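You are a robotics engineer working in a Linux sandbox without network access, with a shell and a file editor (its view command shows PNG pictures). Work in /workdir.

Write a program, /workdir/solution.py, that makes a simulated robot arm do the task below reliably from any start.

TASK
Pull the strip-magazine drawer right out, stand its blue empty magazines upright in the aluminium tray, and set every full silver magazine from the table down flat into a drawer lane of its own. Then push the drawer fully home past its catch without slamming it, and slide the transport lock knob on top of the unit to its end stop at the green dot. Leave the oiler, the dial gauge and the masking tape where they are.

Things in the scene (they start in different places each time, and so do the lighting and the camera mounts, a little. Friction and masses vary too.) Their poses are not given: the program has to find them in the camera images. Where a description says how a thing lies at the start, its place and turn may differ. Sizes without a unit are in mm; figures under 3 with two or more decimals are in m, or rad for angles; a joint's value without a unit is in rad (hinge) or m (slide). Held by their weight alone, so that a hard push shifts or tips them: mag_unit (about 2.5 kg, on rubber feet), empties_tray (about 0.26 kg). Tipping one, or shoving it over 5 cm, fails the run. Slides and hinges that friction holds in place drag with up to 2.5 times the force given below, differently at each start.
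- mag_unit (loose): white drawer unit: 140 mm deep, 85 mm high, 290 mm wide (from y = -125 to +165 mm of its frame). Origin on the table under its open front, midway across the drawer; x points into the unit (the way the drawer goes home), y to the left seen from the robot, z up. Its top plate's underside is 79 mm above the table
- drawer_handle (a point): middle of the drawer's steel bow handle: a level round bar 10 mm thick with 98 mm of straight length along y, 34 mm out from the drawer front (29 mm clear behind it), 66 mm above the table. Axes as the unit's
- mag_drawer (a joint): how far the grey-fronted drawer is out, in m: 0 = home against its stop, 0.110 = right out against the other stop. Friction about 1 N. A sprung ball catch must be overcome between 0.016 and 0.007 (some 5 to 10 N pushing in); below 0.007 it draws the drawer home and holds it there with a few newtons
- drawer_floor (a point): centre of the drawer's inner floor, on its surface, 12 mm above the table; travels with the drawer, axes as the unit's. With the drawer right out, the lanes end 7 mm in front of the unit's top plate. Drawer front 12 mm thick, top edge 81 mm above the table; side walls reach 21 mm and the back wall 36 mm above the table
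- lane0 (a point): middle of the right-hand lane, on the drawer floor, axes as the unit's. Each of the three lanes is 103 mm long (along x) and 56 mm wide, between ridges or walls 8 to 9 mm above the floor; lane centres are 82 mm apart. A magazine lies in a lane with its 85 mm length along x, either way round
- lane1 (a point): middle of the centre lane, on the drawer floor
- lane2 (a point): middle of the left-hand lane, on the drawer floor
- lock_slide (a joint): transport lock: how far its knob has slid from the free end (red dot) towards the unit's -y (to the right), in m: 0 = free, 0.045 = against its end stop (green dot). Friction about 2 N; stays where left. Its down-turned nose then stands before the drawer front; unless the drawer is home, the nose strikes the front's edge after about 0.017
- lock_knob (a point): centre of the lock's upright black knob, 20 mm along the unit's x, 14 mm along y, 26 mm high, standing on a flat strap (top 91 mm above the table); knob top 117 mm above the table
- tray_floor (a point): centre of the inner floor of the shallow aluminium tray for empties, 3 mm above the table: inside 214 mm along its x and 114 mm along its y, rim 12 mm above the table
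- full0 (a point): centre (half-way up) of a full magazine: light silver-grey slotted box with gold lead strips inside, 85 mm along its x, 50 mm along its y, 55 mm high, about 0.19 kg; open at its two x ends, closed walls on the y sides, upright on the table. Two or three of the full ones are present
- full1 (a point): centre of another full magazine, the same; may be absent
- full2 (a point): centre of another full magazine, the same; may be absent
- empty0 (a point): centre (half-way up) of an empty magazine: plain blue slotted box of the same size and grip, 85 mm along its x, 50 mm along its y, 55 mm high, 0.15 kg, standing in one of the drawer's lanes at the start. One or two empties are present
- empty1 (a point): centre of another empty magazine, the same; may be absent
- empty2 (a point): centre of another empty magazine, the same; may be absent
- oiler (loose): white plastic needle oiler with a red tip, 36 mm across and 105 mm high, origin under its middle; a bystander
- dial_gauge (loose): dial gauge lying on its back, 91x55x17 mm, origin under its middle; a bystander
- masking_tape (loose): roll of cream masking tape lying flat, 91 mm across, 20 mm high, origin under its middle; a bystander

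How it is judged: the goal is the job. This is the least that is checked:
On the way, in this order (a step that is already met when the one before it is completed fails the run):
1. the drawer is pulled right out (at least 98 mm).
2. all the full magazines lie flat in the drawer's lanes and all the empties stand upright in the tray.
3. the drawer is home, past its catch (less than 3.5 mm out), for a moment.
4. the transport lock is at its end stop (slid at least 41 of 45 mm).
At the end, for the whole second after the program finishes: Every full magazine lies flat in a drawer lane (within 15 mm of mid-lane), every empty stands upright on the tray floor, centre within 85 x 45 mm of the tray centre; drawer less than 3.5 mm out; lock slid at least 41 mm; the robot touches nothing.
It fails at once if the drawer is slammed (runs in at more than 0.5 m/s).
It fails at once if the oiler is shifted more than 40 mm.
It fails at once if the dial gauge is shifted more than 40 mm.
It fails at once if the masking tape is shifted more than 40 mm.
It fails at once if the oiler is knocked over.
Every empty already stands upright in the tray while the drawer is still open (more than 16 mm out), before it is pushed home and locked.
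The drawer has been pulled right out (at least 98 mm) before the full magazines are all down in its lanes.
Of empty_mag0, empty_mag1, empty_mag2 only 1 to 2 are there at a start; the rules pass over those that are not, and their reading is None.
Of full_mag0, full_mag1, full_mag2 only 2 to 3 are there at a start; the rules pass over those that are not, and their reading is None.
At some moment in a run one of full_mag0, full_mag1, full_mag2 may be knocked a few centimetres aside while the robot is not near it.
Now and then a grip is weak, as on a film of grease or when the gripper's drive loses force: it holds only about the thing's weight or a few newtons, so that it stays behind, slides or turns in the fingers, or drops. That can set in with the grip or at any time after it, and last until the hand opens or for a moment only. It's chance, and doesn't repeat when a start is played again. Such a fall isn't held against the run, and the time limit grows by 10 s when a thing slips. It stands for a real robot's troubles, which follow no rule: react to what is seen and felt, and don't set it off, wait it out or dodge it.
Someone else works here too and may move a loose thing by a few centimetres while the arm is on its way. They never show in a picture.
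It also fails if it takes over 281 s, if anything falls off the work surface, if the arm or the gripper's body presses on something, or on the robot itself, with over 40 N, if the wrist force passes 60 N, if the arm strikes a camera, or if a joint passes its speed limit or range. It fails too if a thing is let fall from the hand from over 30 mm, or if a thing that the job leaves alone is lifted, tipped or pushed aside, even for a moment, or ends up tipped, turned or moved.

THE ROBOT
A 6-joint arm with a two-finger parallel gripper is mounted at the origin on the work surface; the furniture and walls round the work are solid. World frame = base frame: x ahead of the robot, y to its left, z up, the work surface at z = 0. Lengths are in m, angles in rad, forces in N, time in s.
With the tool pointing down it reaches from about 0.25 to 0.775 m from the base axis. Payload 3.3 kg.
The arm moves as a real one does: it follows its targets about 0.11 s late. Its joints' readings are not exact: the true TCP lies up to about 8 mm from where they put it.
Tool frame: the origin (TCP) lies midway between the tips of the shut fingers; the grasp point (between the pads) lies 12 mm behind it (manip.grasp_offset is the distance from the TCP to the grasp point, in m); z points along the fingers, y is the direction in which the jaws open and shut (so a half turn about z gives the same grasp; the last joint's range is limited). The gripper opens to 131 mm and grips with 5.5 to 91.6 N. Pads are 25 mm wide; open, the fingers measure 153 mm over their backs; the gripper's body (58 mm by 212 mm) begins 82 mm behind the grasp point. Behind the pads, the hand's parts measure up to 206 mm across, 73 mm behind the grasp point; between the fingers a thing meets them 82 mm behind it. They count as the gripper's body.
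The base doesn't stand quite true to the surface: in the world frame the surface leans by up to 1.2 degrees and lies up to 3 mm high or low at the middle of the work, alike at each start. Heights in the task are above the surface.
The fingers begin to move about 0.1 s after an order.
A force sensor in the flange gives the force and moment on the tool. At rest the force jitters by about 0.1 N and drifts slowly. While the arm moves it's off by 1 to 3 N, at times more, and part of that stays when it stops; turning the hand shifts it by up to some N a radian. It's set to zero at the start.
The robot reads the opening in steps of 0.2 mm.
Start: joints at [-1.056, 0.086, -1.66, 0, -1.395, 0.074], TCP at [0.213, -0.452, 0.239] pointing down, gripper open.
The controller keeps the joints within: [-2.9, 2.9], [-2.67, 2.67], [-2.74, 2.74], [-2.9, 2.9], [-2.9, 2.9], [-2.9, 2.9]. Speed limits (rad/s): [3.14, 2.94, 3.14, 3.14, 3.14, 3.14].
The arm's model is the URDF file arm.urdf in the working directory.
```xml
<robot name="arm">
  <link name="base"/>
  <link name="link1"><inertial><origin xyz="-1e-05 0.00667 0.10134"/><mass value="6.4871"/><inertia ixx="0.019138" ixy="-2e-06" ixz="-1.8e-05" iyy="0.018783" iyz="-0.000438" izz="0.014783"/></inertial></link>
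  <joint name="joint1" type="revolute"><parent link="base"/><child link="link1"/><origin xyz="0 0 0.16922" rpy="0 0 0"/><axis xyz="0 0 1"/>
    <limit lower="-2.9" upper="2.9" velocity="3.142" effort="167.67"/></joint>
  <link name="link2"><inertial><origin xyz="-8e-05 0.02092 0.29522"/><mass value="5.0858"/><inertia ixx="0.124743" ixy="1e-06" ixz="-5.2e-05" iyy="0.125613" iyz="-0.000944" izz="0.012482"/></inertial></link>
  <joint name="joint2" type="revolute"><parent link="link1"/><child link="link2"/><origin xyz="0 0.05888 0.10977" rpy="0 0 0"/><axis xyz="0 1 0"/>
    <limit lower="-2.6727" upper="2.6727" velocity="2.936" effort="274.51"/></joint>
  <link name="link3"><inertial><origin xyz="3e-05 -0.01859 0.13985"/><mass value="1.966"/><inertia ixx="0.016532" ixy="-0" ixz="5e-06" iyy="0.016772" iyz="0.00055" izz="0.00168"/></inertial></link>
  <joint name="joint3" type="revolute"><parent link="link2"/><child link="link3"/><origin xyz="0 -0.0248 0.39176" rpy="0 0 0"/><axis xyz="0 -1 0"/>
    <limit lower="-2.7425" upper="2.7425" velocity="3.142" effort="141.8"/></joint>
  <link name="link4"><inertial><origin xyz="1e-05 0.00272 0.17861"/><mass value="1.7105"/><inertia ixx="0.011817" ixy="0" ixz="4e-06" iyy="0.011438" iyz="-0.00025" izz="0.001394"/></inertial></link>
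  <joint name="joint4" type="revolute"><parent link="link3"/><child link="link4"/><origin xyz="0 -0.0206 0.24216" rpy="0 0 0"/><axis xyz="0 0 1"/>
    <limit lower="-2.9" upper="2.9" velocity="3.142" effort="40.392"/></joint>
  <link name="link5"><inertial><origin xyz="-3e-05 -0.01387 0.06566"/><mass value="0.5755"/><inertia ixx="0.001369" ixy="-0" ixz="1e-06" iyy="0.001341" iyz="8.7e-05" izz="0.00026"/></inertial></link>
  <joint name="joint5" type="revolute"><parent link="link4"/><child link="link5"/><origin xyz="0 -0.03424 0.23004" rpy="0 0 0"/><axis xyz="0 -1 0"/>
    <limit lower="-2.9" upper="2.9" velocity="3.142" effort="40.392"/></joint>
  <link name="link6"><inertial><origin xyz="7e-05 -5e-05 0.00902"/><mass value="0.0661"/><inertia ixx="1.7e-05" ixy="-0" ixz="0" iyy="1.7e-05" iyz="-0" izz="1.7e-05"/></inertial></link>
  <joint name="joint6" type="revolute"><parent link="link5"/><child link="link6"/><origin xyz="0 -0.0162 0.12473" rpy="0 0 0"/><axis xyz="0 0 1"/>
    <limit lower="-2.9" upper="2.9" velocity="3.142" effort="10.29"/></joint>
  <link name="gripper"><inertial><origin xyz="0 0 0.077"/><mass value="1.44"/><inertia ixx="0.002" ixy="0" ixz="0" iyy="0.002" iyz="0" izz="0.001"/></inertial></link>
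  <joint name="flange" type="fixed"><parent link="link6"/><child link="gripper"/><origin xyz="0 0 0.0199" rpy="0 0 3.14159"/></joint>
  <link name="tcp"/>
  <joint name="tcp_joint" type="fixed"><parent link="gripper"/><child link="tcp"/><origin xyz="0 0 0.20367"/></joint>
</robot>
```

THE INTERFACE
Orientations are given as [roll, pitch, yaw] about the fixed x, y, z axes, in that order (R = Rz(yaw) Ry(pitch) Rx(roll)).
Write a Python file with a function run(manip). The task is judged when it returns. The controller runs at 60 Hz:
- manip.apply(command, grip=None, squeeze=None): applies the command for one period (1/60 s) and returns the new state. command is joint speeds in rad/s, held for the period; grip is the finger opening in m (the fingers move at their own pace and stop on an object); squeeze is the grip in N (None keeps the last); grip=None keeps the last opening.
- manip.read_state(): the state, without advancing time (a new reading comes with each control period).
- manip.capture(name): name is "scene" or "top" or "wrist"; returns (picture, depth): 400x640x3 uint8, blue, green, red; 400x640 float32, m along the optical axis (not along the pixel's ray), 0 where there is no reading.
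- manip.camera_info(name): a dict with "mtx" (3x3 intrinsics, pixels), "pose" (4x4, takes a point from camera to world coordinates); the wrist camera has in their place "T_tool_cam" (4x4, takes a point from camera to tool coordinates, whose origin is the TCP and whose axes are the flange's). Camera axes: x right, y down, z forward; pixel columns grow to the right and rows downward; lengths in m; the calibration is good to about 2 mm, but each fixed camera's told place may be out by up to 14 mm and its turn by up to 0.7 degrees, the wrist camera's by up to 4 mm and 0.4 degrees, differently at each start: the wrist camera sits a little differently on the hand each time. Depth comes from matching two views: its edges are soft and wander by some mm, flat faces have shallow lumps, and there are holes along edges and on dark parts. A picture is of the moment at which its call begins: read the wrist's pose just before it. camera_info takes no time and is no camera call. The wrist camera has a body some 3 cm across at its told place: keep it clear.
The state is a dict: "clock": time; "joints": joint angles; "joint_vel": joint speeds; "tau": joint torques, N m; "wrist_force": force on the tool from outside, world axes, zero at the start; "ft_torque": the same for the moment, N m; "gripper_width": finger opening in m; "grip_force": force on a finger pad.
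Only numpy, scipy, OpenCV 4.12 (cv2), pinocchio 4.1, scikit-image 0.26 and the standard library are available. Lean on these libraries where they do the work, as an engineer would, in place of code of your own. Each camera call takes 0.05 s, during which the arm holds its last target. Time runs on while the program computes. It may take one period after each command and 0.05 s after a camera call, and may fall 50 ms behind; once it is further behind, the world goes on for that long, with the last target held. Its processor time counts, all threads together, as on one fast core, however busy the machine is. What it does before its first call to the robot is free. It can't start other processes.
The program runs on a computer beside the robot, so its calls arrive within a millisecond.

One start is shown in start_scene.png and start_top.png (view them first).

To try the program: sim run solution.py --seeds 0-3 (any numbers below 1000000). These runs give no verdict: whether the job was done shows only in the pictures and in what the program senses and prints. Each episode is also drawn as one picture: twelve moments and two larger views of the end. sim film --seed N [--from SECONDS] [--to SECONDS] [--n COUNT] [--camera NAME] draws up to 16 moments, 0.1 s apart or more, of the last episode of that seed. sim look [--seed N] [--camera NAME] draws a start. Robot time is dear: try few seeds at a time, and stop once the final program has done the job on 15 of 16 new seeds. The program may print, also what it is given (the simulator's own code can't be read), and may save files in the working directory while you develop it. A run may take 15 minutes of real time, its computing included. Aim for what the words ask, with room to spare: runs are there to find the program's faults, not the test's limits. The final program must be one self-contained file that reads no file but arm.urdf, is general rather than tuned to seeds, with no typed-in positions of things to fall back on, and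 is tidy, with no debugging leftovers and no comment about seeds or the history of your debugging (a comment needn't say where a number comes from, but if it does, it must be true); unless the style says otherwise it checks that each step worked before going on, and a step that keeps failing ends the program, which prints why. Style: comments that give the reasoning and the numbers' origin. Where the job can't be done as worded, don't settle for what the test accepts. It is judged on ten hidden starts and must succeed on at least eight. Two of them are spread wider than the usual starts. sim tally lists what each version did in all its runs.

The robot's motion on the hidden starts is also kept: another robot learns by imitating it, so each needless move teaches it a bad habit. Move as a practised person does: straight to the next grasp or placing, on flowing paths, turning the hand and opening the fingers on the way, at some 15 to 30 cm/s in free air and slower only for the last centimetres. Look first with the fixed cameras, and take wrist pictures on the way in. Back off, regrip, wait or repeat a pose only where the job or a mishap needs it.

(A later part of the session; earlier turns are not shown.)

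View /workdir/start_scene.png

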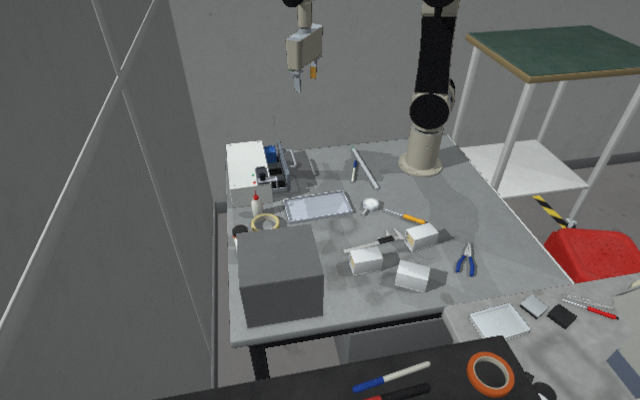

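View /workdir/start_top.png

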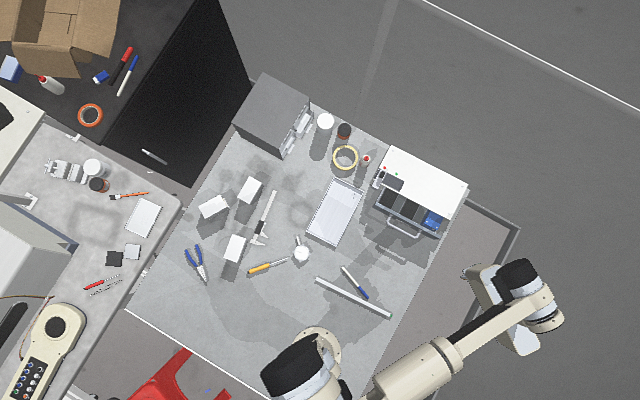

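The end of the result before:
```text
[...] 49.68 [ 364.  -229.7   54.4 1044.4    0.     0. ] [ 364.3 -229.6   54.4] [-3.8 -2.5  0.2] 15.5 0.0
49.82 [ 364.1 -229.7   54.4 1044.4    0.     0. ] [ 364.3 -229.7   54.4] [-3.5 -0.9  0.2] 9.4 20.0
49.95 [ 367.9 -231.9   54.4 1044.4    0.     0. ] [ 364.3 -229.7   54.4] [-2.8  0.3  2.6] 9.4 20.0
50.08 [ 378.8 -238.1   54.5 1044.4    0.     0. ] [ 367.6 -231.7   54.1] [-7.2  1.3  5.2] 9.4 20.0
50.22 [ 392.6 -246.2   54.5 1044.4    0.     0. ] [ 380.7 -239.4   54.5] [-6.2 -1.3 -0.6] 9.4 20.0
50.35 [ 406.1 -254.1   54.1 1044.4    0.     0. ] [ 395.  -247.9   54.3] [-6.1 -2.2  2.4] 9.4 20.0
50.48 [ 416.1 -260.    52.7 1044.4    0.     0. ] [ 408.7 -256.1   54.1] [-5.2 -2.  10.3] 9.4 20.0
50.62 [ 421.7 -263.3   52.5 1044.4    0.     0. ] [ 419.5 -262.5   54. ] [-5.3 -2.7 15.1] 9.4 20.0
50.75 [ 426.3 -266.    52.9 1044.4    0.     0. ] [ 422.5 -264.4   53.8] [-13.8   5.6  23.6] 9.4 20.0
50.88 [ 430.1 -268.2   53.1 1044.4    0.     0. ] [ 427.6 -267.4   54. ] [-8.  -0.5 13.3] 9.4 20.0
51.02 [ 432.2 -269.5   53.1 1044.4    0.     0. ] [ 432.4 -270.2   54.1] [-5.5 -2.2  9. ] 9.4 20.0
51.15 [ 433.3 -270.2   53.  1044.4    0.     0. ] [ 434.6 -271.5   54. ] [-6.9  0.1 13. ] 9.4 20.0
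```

```bash
cd /workdir && python3 -m pyflakes solution.py; awk 'length>100' solution.py; md5sum solution.py; for s in 116-119 120-123; do sim run solution.py --seeds $s | cut -c1-230 | sed 's/(forces smoothed.*limit)//'; done
```

```text
b3b3e756a6c28383850f6229bf4eee81  solution.py
seed 116: ran (45.88 s, 0.29 s of it while the program computed)
  peaks : {'wrist_N': 27.41, 'joint_speed': 0.63}
  printed:
    Done: magazines exchanged, drawer home and locked.
seed 117: ran (54.93 s, 0.33 s of it while the program computed)
  peaks : {'wrist_N': 29.46, 'joint_speed': 0.63}; upsets: ['full_mag0 was moved 29 mm at 12.7 s', 'full_mag0 knocked at 49.9 s']
  printed:
    Done: magazines exchanged, drawer home and locked.
seed 118: ran (49.09 s, 0.24 s of it while the program computed)
  peaks : {'wrist_N': 27.22, 'joint_speed': 0.58}; upsets: ['full_mag0 was moved 15 mm at 12.4 s', 'full_mag1 knocked at 23.5 s']
  printed:
    Done: magazines exchanged, drawer home and locked.
seed 119: ran (38.18 s, 0.25 s of it while the program computed)
  peaks : {'wrist_N': 31.23, 'joint_speed': 0.61}; upsets: ['full_mag1 was moved 27 mm at 20.4 s']
  printed:
    Done: magazines exchanged, drawer home and locked.
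seed 116 drawn, picture: /workdir/pics/film_115_116.png
seed 117 drawn, picture: /workdir/pics/film_115_117.png
seed 118 drawn, picture: /workdir/pics/film_115_118.png
seed 119 drawn, picture: /workdir/pics/film_115_119.png
4 run
seed 120: ran (39.07 s, 0.27 s of it while the program computed)
  peaks : {'wrist_N': 26.34, 'joint_speed': 0.65}
  printed:
    Done: magazines exchanged, drawer home and locked.
seed 121: ran (43.17 s, 0.2 s of it while the program computed)
  peaks : {'wrist_N': 28.87, 'joint_speed': 0.6}; upsets: ['full_mag1 was moved 15 mm at 25.9 s']
  printed:
    Done: magazines exchanged, drawer home and locked.
seed 122: ran (39.53 s, 0.3 s of it while the program computed)
  peaks : {'wrist_N': 27.5, 'joint_speed': 0.57}; upsets: ['full_mag1 was moved 25 mm at 12.2 s']
  printed:
    Done: magazines exchanged, drawer home and locked.
seed 123: ran (50.06 s, 0.31 s of it while the program computed)
  peaks : {'wrist_N': 27.06, 'joint_speed': 0.59}; upsets: ['full_mag0 was moved 18 mm at 12.5 s']
  printed:
    Done: magazines exchanged, drawer home and locked.
seed 120 drawn, picture: /workdir/pics/film_119_120.png
seed 121 drawn, picture: /workdir/pics/film_119_121.png
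seed 122 drawn, picture: /workdir/pics/film_119_122.png
seed 123 drawn, picture: /workdir/pics/film_119_123.png
4 run
```

```bash
cd /workdir && for s in 124-127 128-131; do sim run solution.py --seeds $s | cut -c1-230 | sed 's/(forces smoothed.*limit)//'; done; python3 - <<'E'
import cv2,glob,numpy as np
for k in range(4):
    rows=[]
    for s in range(116+4*k,120+4*k):
        im=cv2.imread(sorted(glob.glob(f'pics/film_*_{s}.png'))[-1])
        w=im[675:1010,100:600];t=cv2.resize(im[740:1060,690:1110],None,fx=335/320,fy=335/320)
        a=cv2.resize(im[470:640,60:300],(473,335));b=cv2.resize(im[470:640,360:600],(473,335))
        r=np.hstack([a,b,w[:,50:450],t]);cv2.putText(r,str(s),(5,25),0,.9,(0,0,255),2);rows.append(r)
    cv2.imwrite(f'pics/end{k}.png',np.vstack(rows))
E
```

```text
seed 124: ran (49.21 s, 0.23 s of it while the program computed)
  peaks : {'wrist_N': 27.33, 'joint_speed': 0.55}; upsets: ['full_mag2 knocked at 28.7 s']
  printed:
    Done: magazines exchanged, drawer home and locked.
seed 125: ran (52.47 s, 0.28 s of it while the program computed)
  peaks : {'wrist_N': 27.32, 'joint_speed': 0.64}; upsets: ['full_mag0 was moved 32 mm at 12.2 s']
  printed:
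    23.4 s: the magazine slipped out of the fingers
    Done: magazines exchanged, drawer home and locked.
seed 126: ran (52.04 s, 0.21 s of it while the program computed)
  peaks : {'wrist_N': 28.53, 'joint_speed': 0.56}; upsets: ['full_mag0 was moved 18 mm at 10.0 s', 'full_mag0 knocked at 23.7 s']
  printed:
    32.3 s: the magazine slipped out of the fingers
    Done: magazines exchanged, drawer home and locked.
seed 127: ran (40.17 s, 0.35 s of it while the program computed)
  peaks : {'wrist_N': 27.92, 'joint_speed': 0.57}; upsets: ['full_mag2 knocked at 34.9 s']
  printed:
    Done: magazines exchanged, drawer home and locked.
seed 124 drawn, picture: /workdir/pics/film_123_124.png
seed 125 drawn, picture: /workdir/pics/film_123_125.png
seed 126 drawn, picture: /workdir/pics/film_123_126.png
seed 127 drawn, picture: /workdir/pics/film_123_127.png
4 run
seed 128: ran (47.83 s, 0.15 s of it while the program computed)
  peaks : {'wrist_N': 29.31, 'joint_speed': 0.59}
  printed:
    Done: magazines exchanged, drawer home and locked.
seed 129: ran (49.76 s, 0.07 s of it while the program computed)
  peaks : {'wrist_N': 26.54, 'joint_speed': 0.64}
  printed:
    Done: magazines exchanged, drawer home and locked.
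seed 130: ran (49.44 s, 0.09 s of it while the program computed)
  peaks : {'wrist_N': 29.64, 'joint_speed': 0.63}; upsets: ['full_mag0 was moved 34 mm at 13.6 s', 'full_mag0 knocked at 44.4 s']
  printed:
    Done: magazines exchanged, drawer home and locked.
seed 131: ran (47.99 s, 0.09 s of it while the program computed)
  peaks : {'wrist_N': 29.54, 'joint_speed': 0.6}
  printed:
    Done: magazines exchanged, drawer home and locked.
seed 128 drawn, picture: /workdir/pics/film_127_128.png
seed 129 drawn, picture: /workdir/pics/film_127_129.png
seed 130 drawn, picture: /workdir/pics/film_127_130.png
seed 131 drawn, picture: /workdir/pics/film_127_131.png
4 run
```

View /workdir/pics/end0.png

View /workdir/pics/end1.png

View /workdir/pics/end2.png

View /workdir/pics/end3.png

```bash
cd /workdir && sim tally | tail -30 | cut -c1-250; grep -n -i -E 'seed|debug|todo|print\(' solution.py; md5sum solution.py
```

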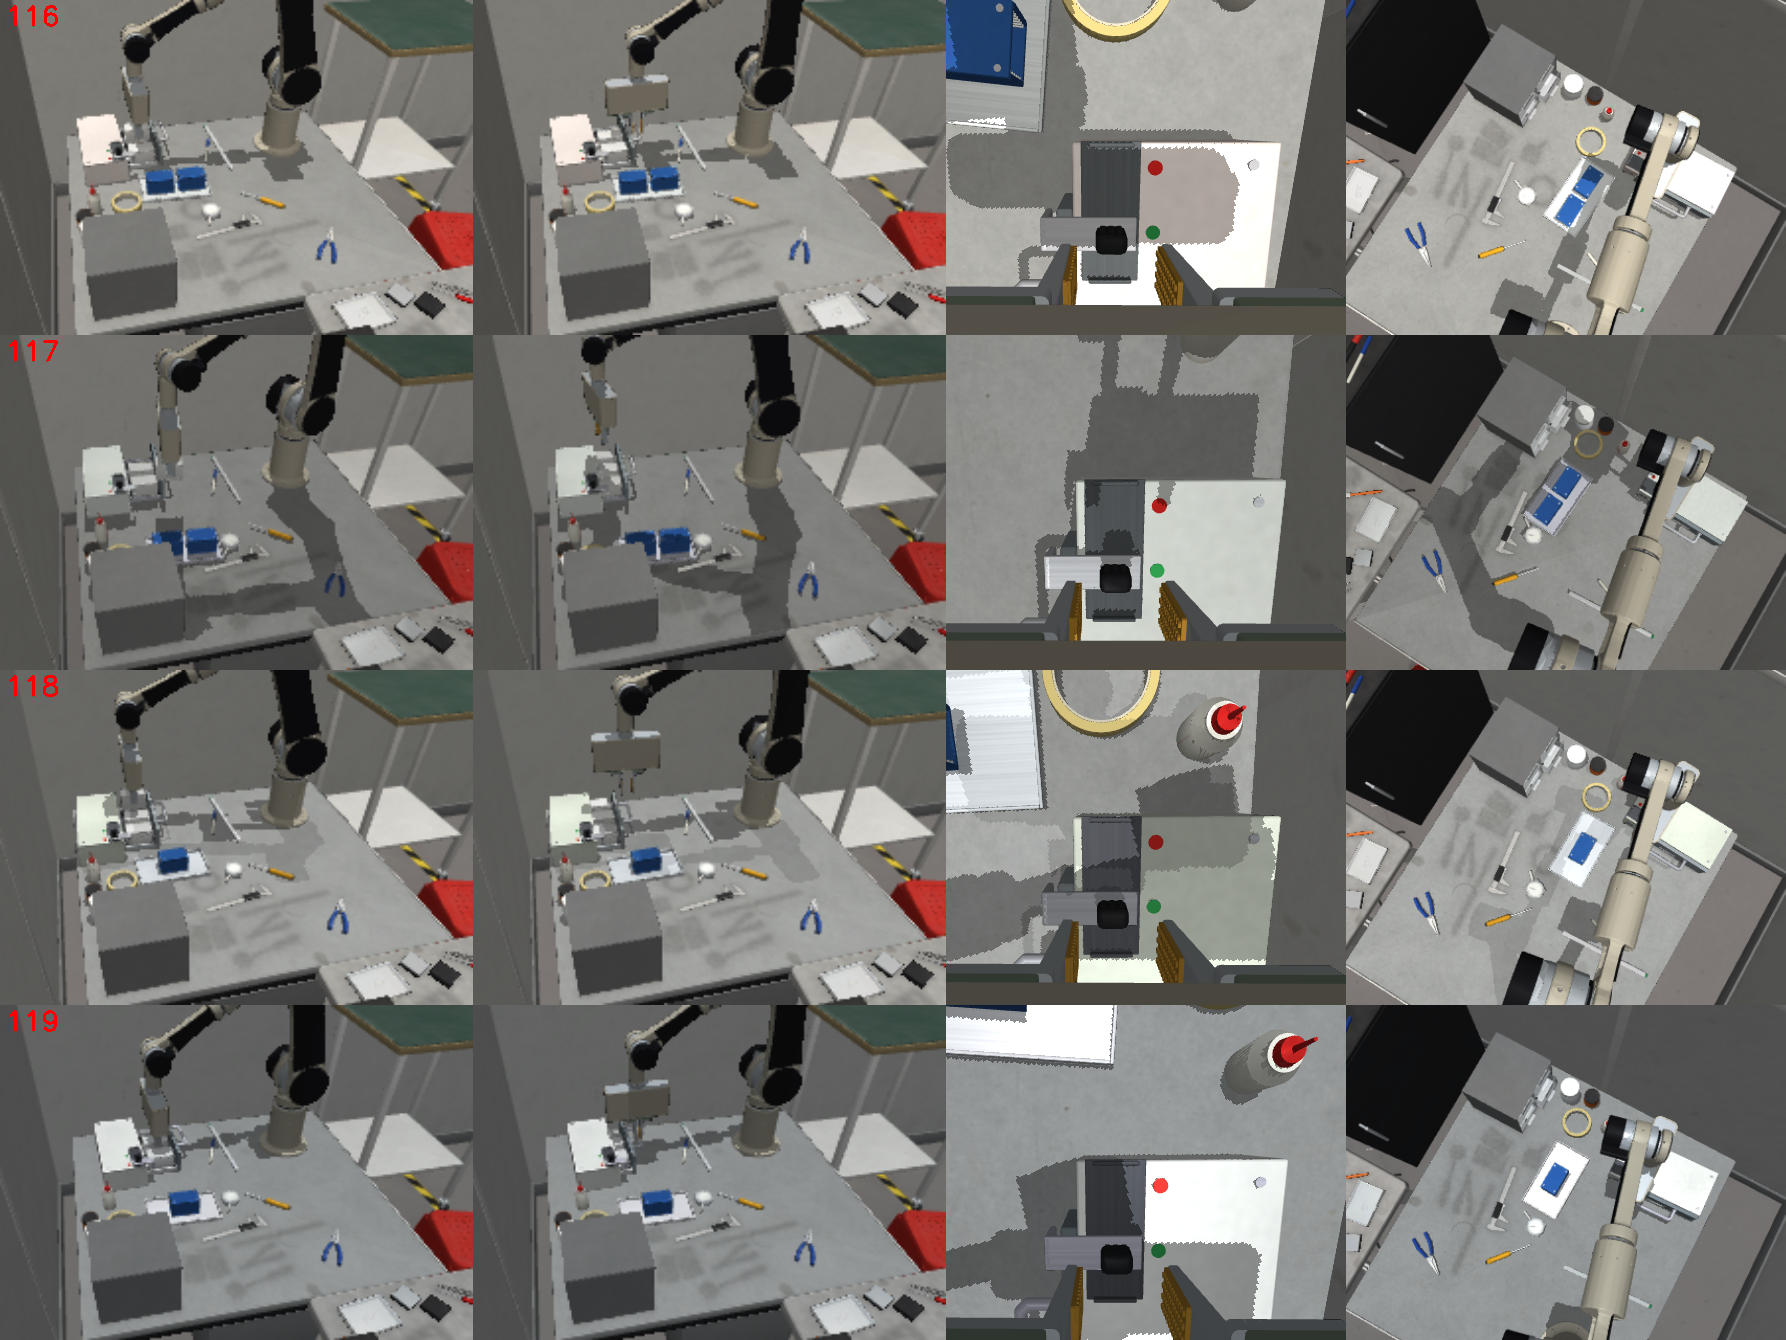

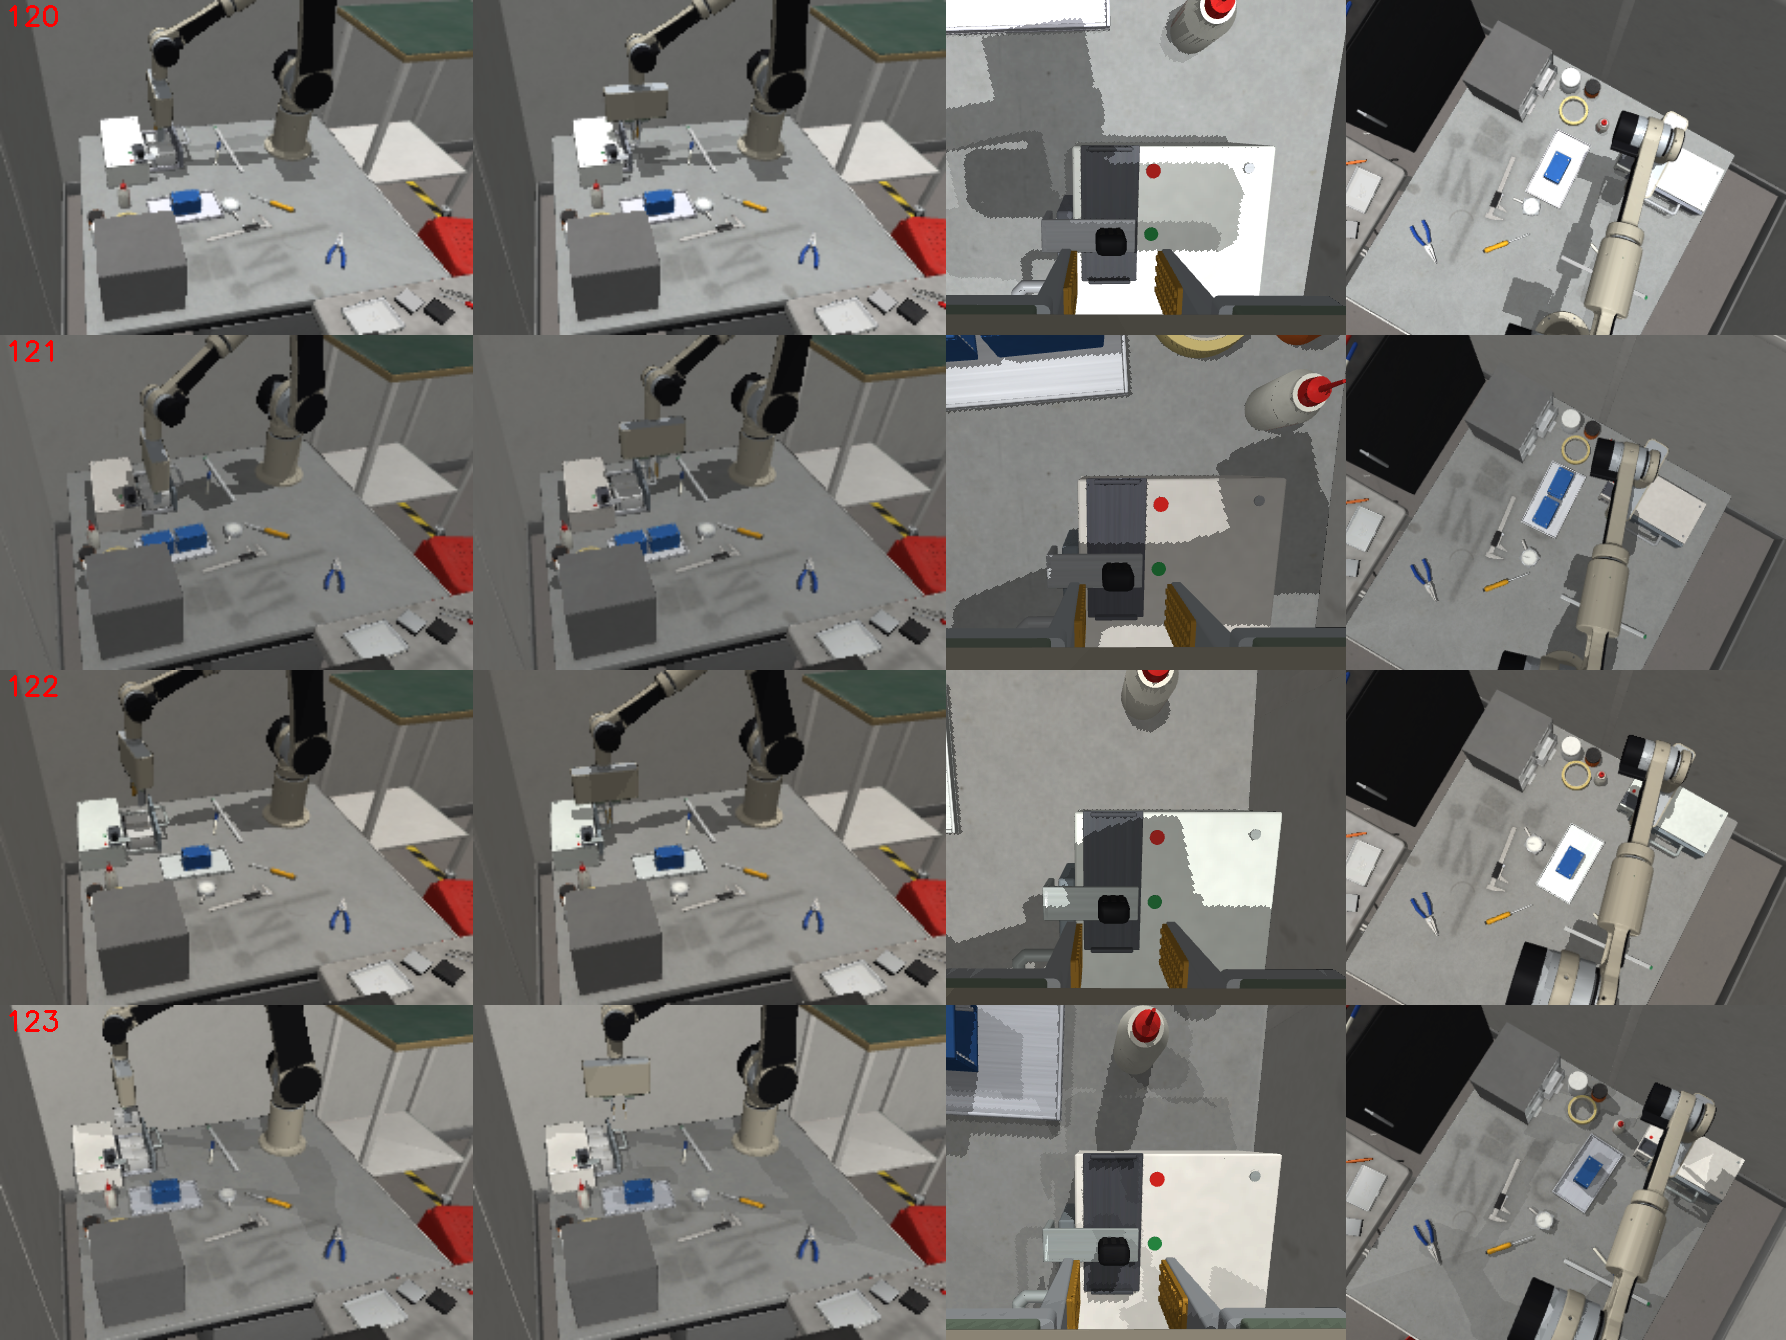

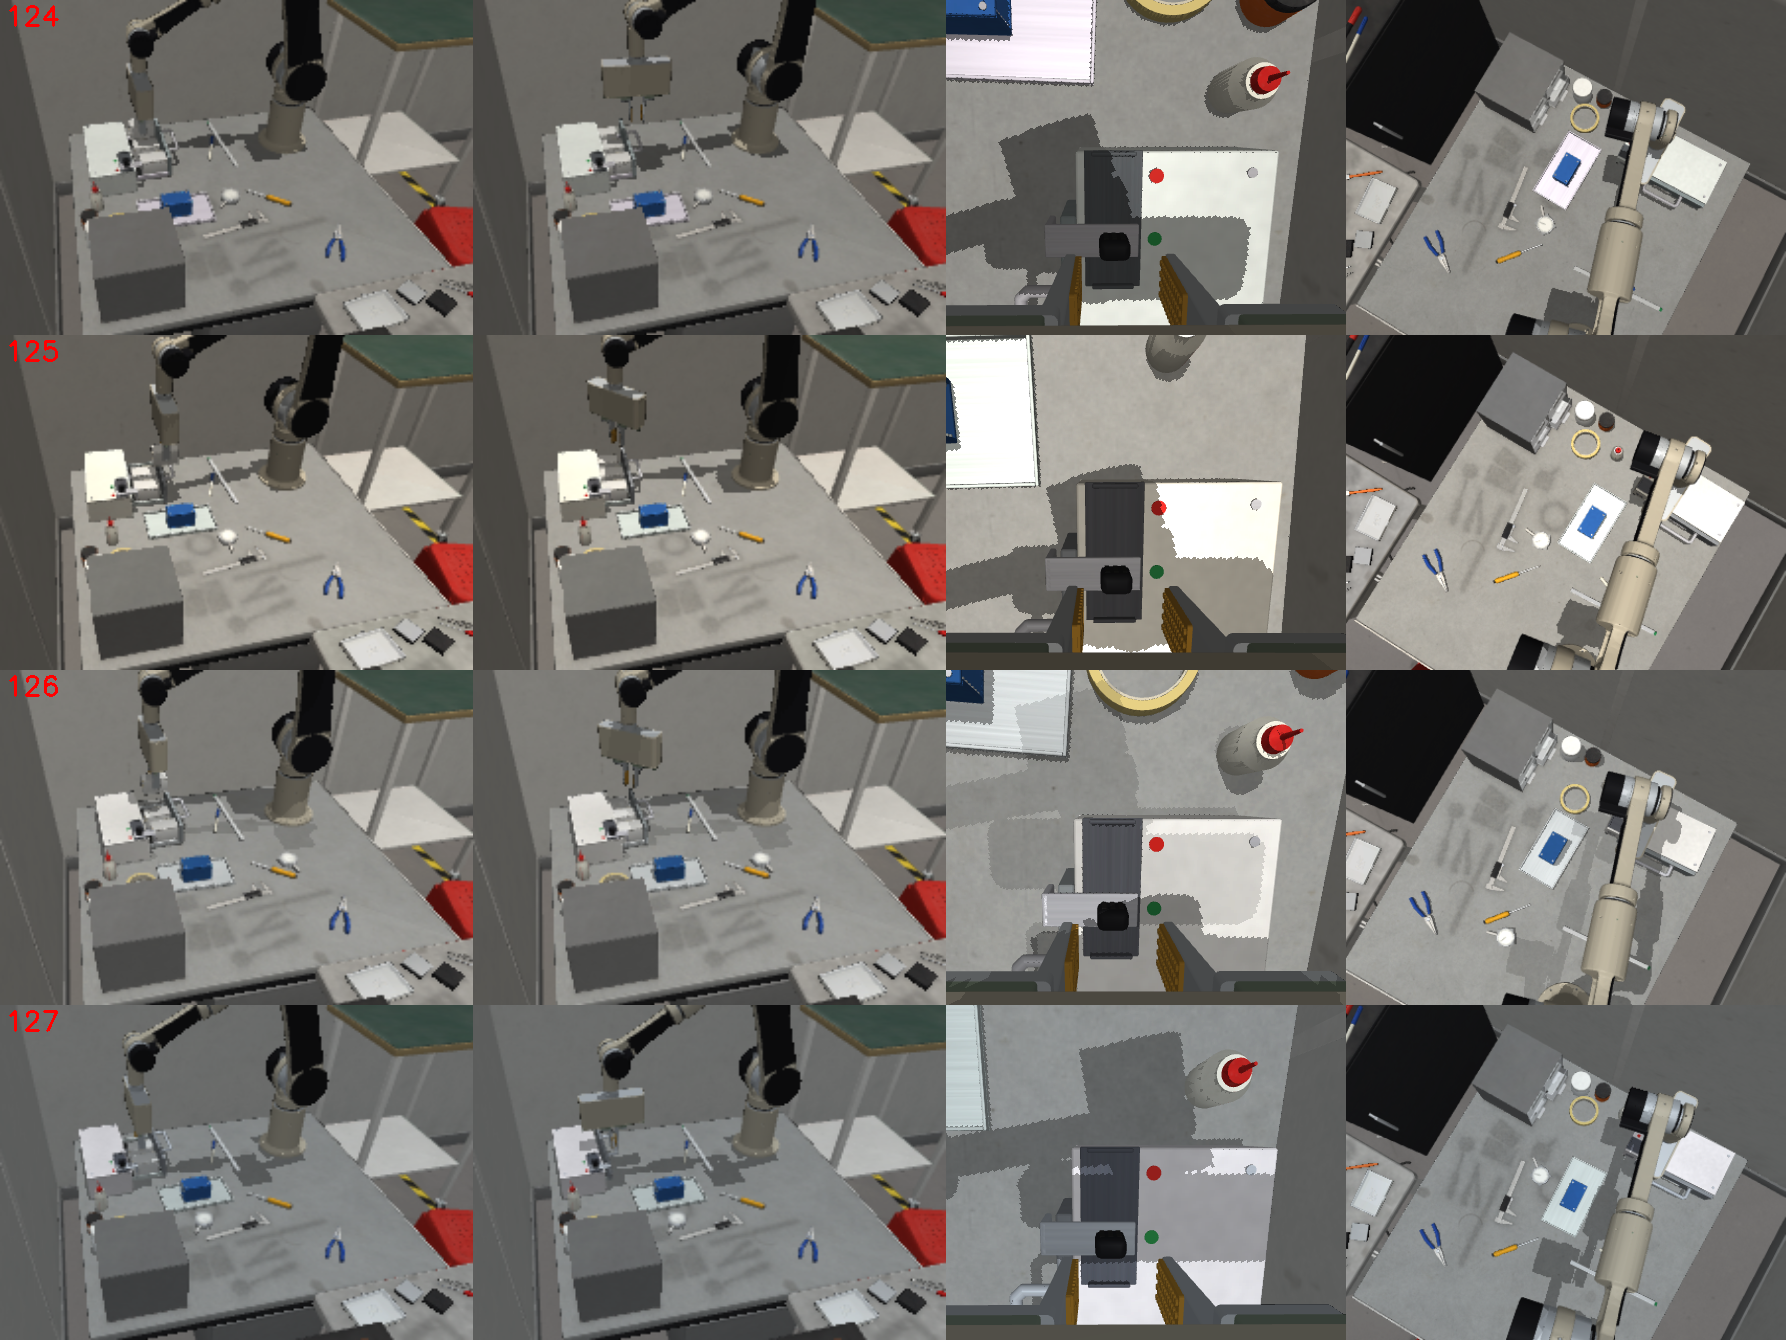

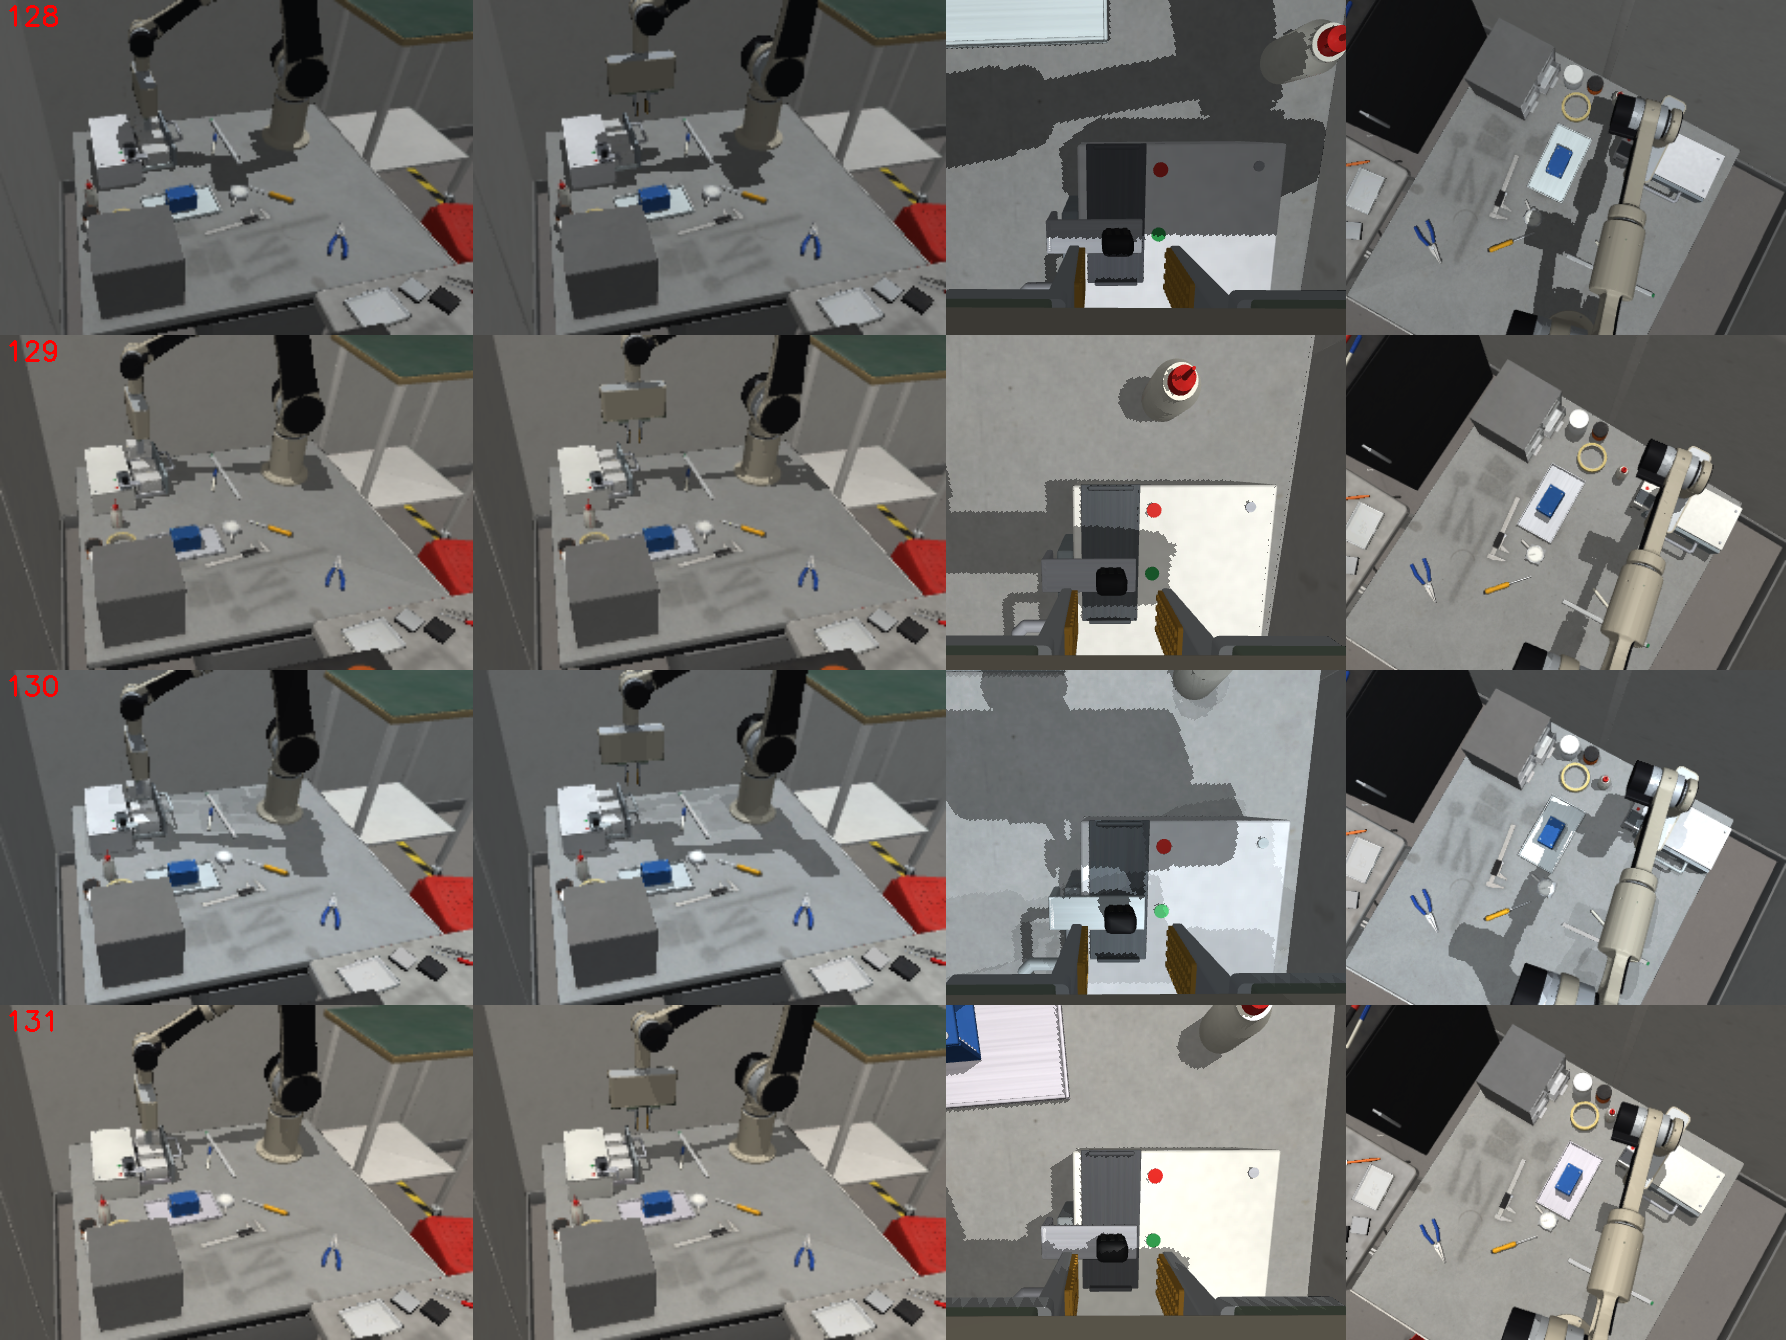

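```text
versions 1-10: 64 runs
version 11, dev.py: 1 runs, on seeds 14; peak wrist force 18 N, highest fall 81 mm, largest shift of a thing to be left alone 11 mm
version 12, dev.py: 3 runs, on seeds 15-17; peak wrist force 66 N, highest fall 92 mm, largest shift of a thing to be left alone 2 mm
version 13, dev.py: 4 runs, on seeds 15-18; peak wrist force 66 N, highest fall 82 mm, largest shift of a thing to be left alone 3 mm
version 14, dev.py: 3 runs, on seeds 15,17-18; peak wrist force 18 N, highest fall 74 mm, largest shift of a thing to be left alone 6 mm
version 15, dev.py: 4 runs, on seeds 17-20; peak wrist force 30 N, highest fall 83 mm, largest shift of a thing to be left alone 46 mm
version 16, dev.py: 6 runs, on seeds 102,107,207,216,220,223; peak wrist force 24 N, highest fall 0 mm, largest shift of a thing to be left alone 0 mm
version 17, solution.py: 8 runs, on seeds 100-107; peak wrist force 20 N, highest fall 0 mm, largest shift of a thing to be left alone 0 mm
version 18, dev.py: 3 runs, on seeds 102,105,107; peak wrist force 31 N, highest fall 0 mm, largest shift of a thing to be left alone 0 mm
version 19, solution.py: 8 runs, on seeds 108-115; peak wrist force 30 N, highest fall 0 mm, largest shift of a thing to be left alone 0 mm
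version 20, dev.py: 3 runs, on seeds 108,111,113; peak wrist force 30 N, highest fall 0 mm, largest shift of a thing to be left alone 0 mm
version 21, dev.py: 4 runs, on seeds 107-108,111,113; peak wrist force 29 N, highest fall 0 mm, largest shift of a thing to be left alone 0 mm
version 22, solution.py as it stands: 16 runs, on seeds 116-131; peak wrist force 31 N, highest fall 0 mm, largest shift of a thing to be left alone 0 mm
1536:                print(f"{self.arm.state['clock']:.1f} s: {trouble}")
1547:        print("Done: magazines exchanged, drawer home and locked.")
1549:        print(f"Stopped: {reason}.")
b3b3e756a6c28383850f6229bf4eee81  solution.py
```

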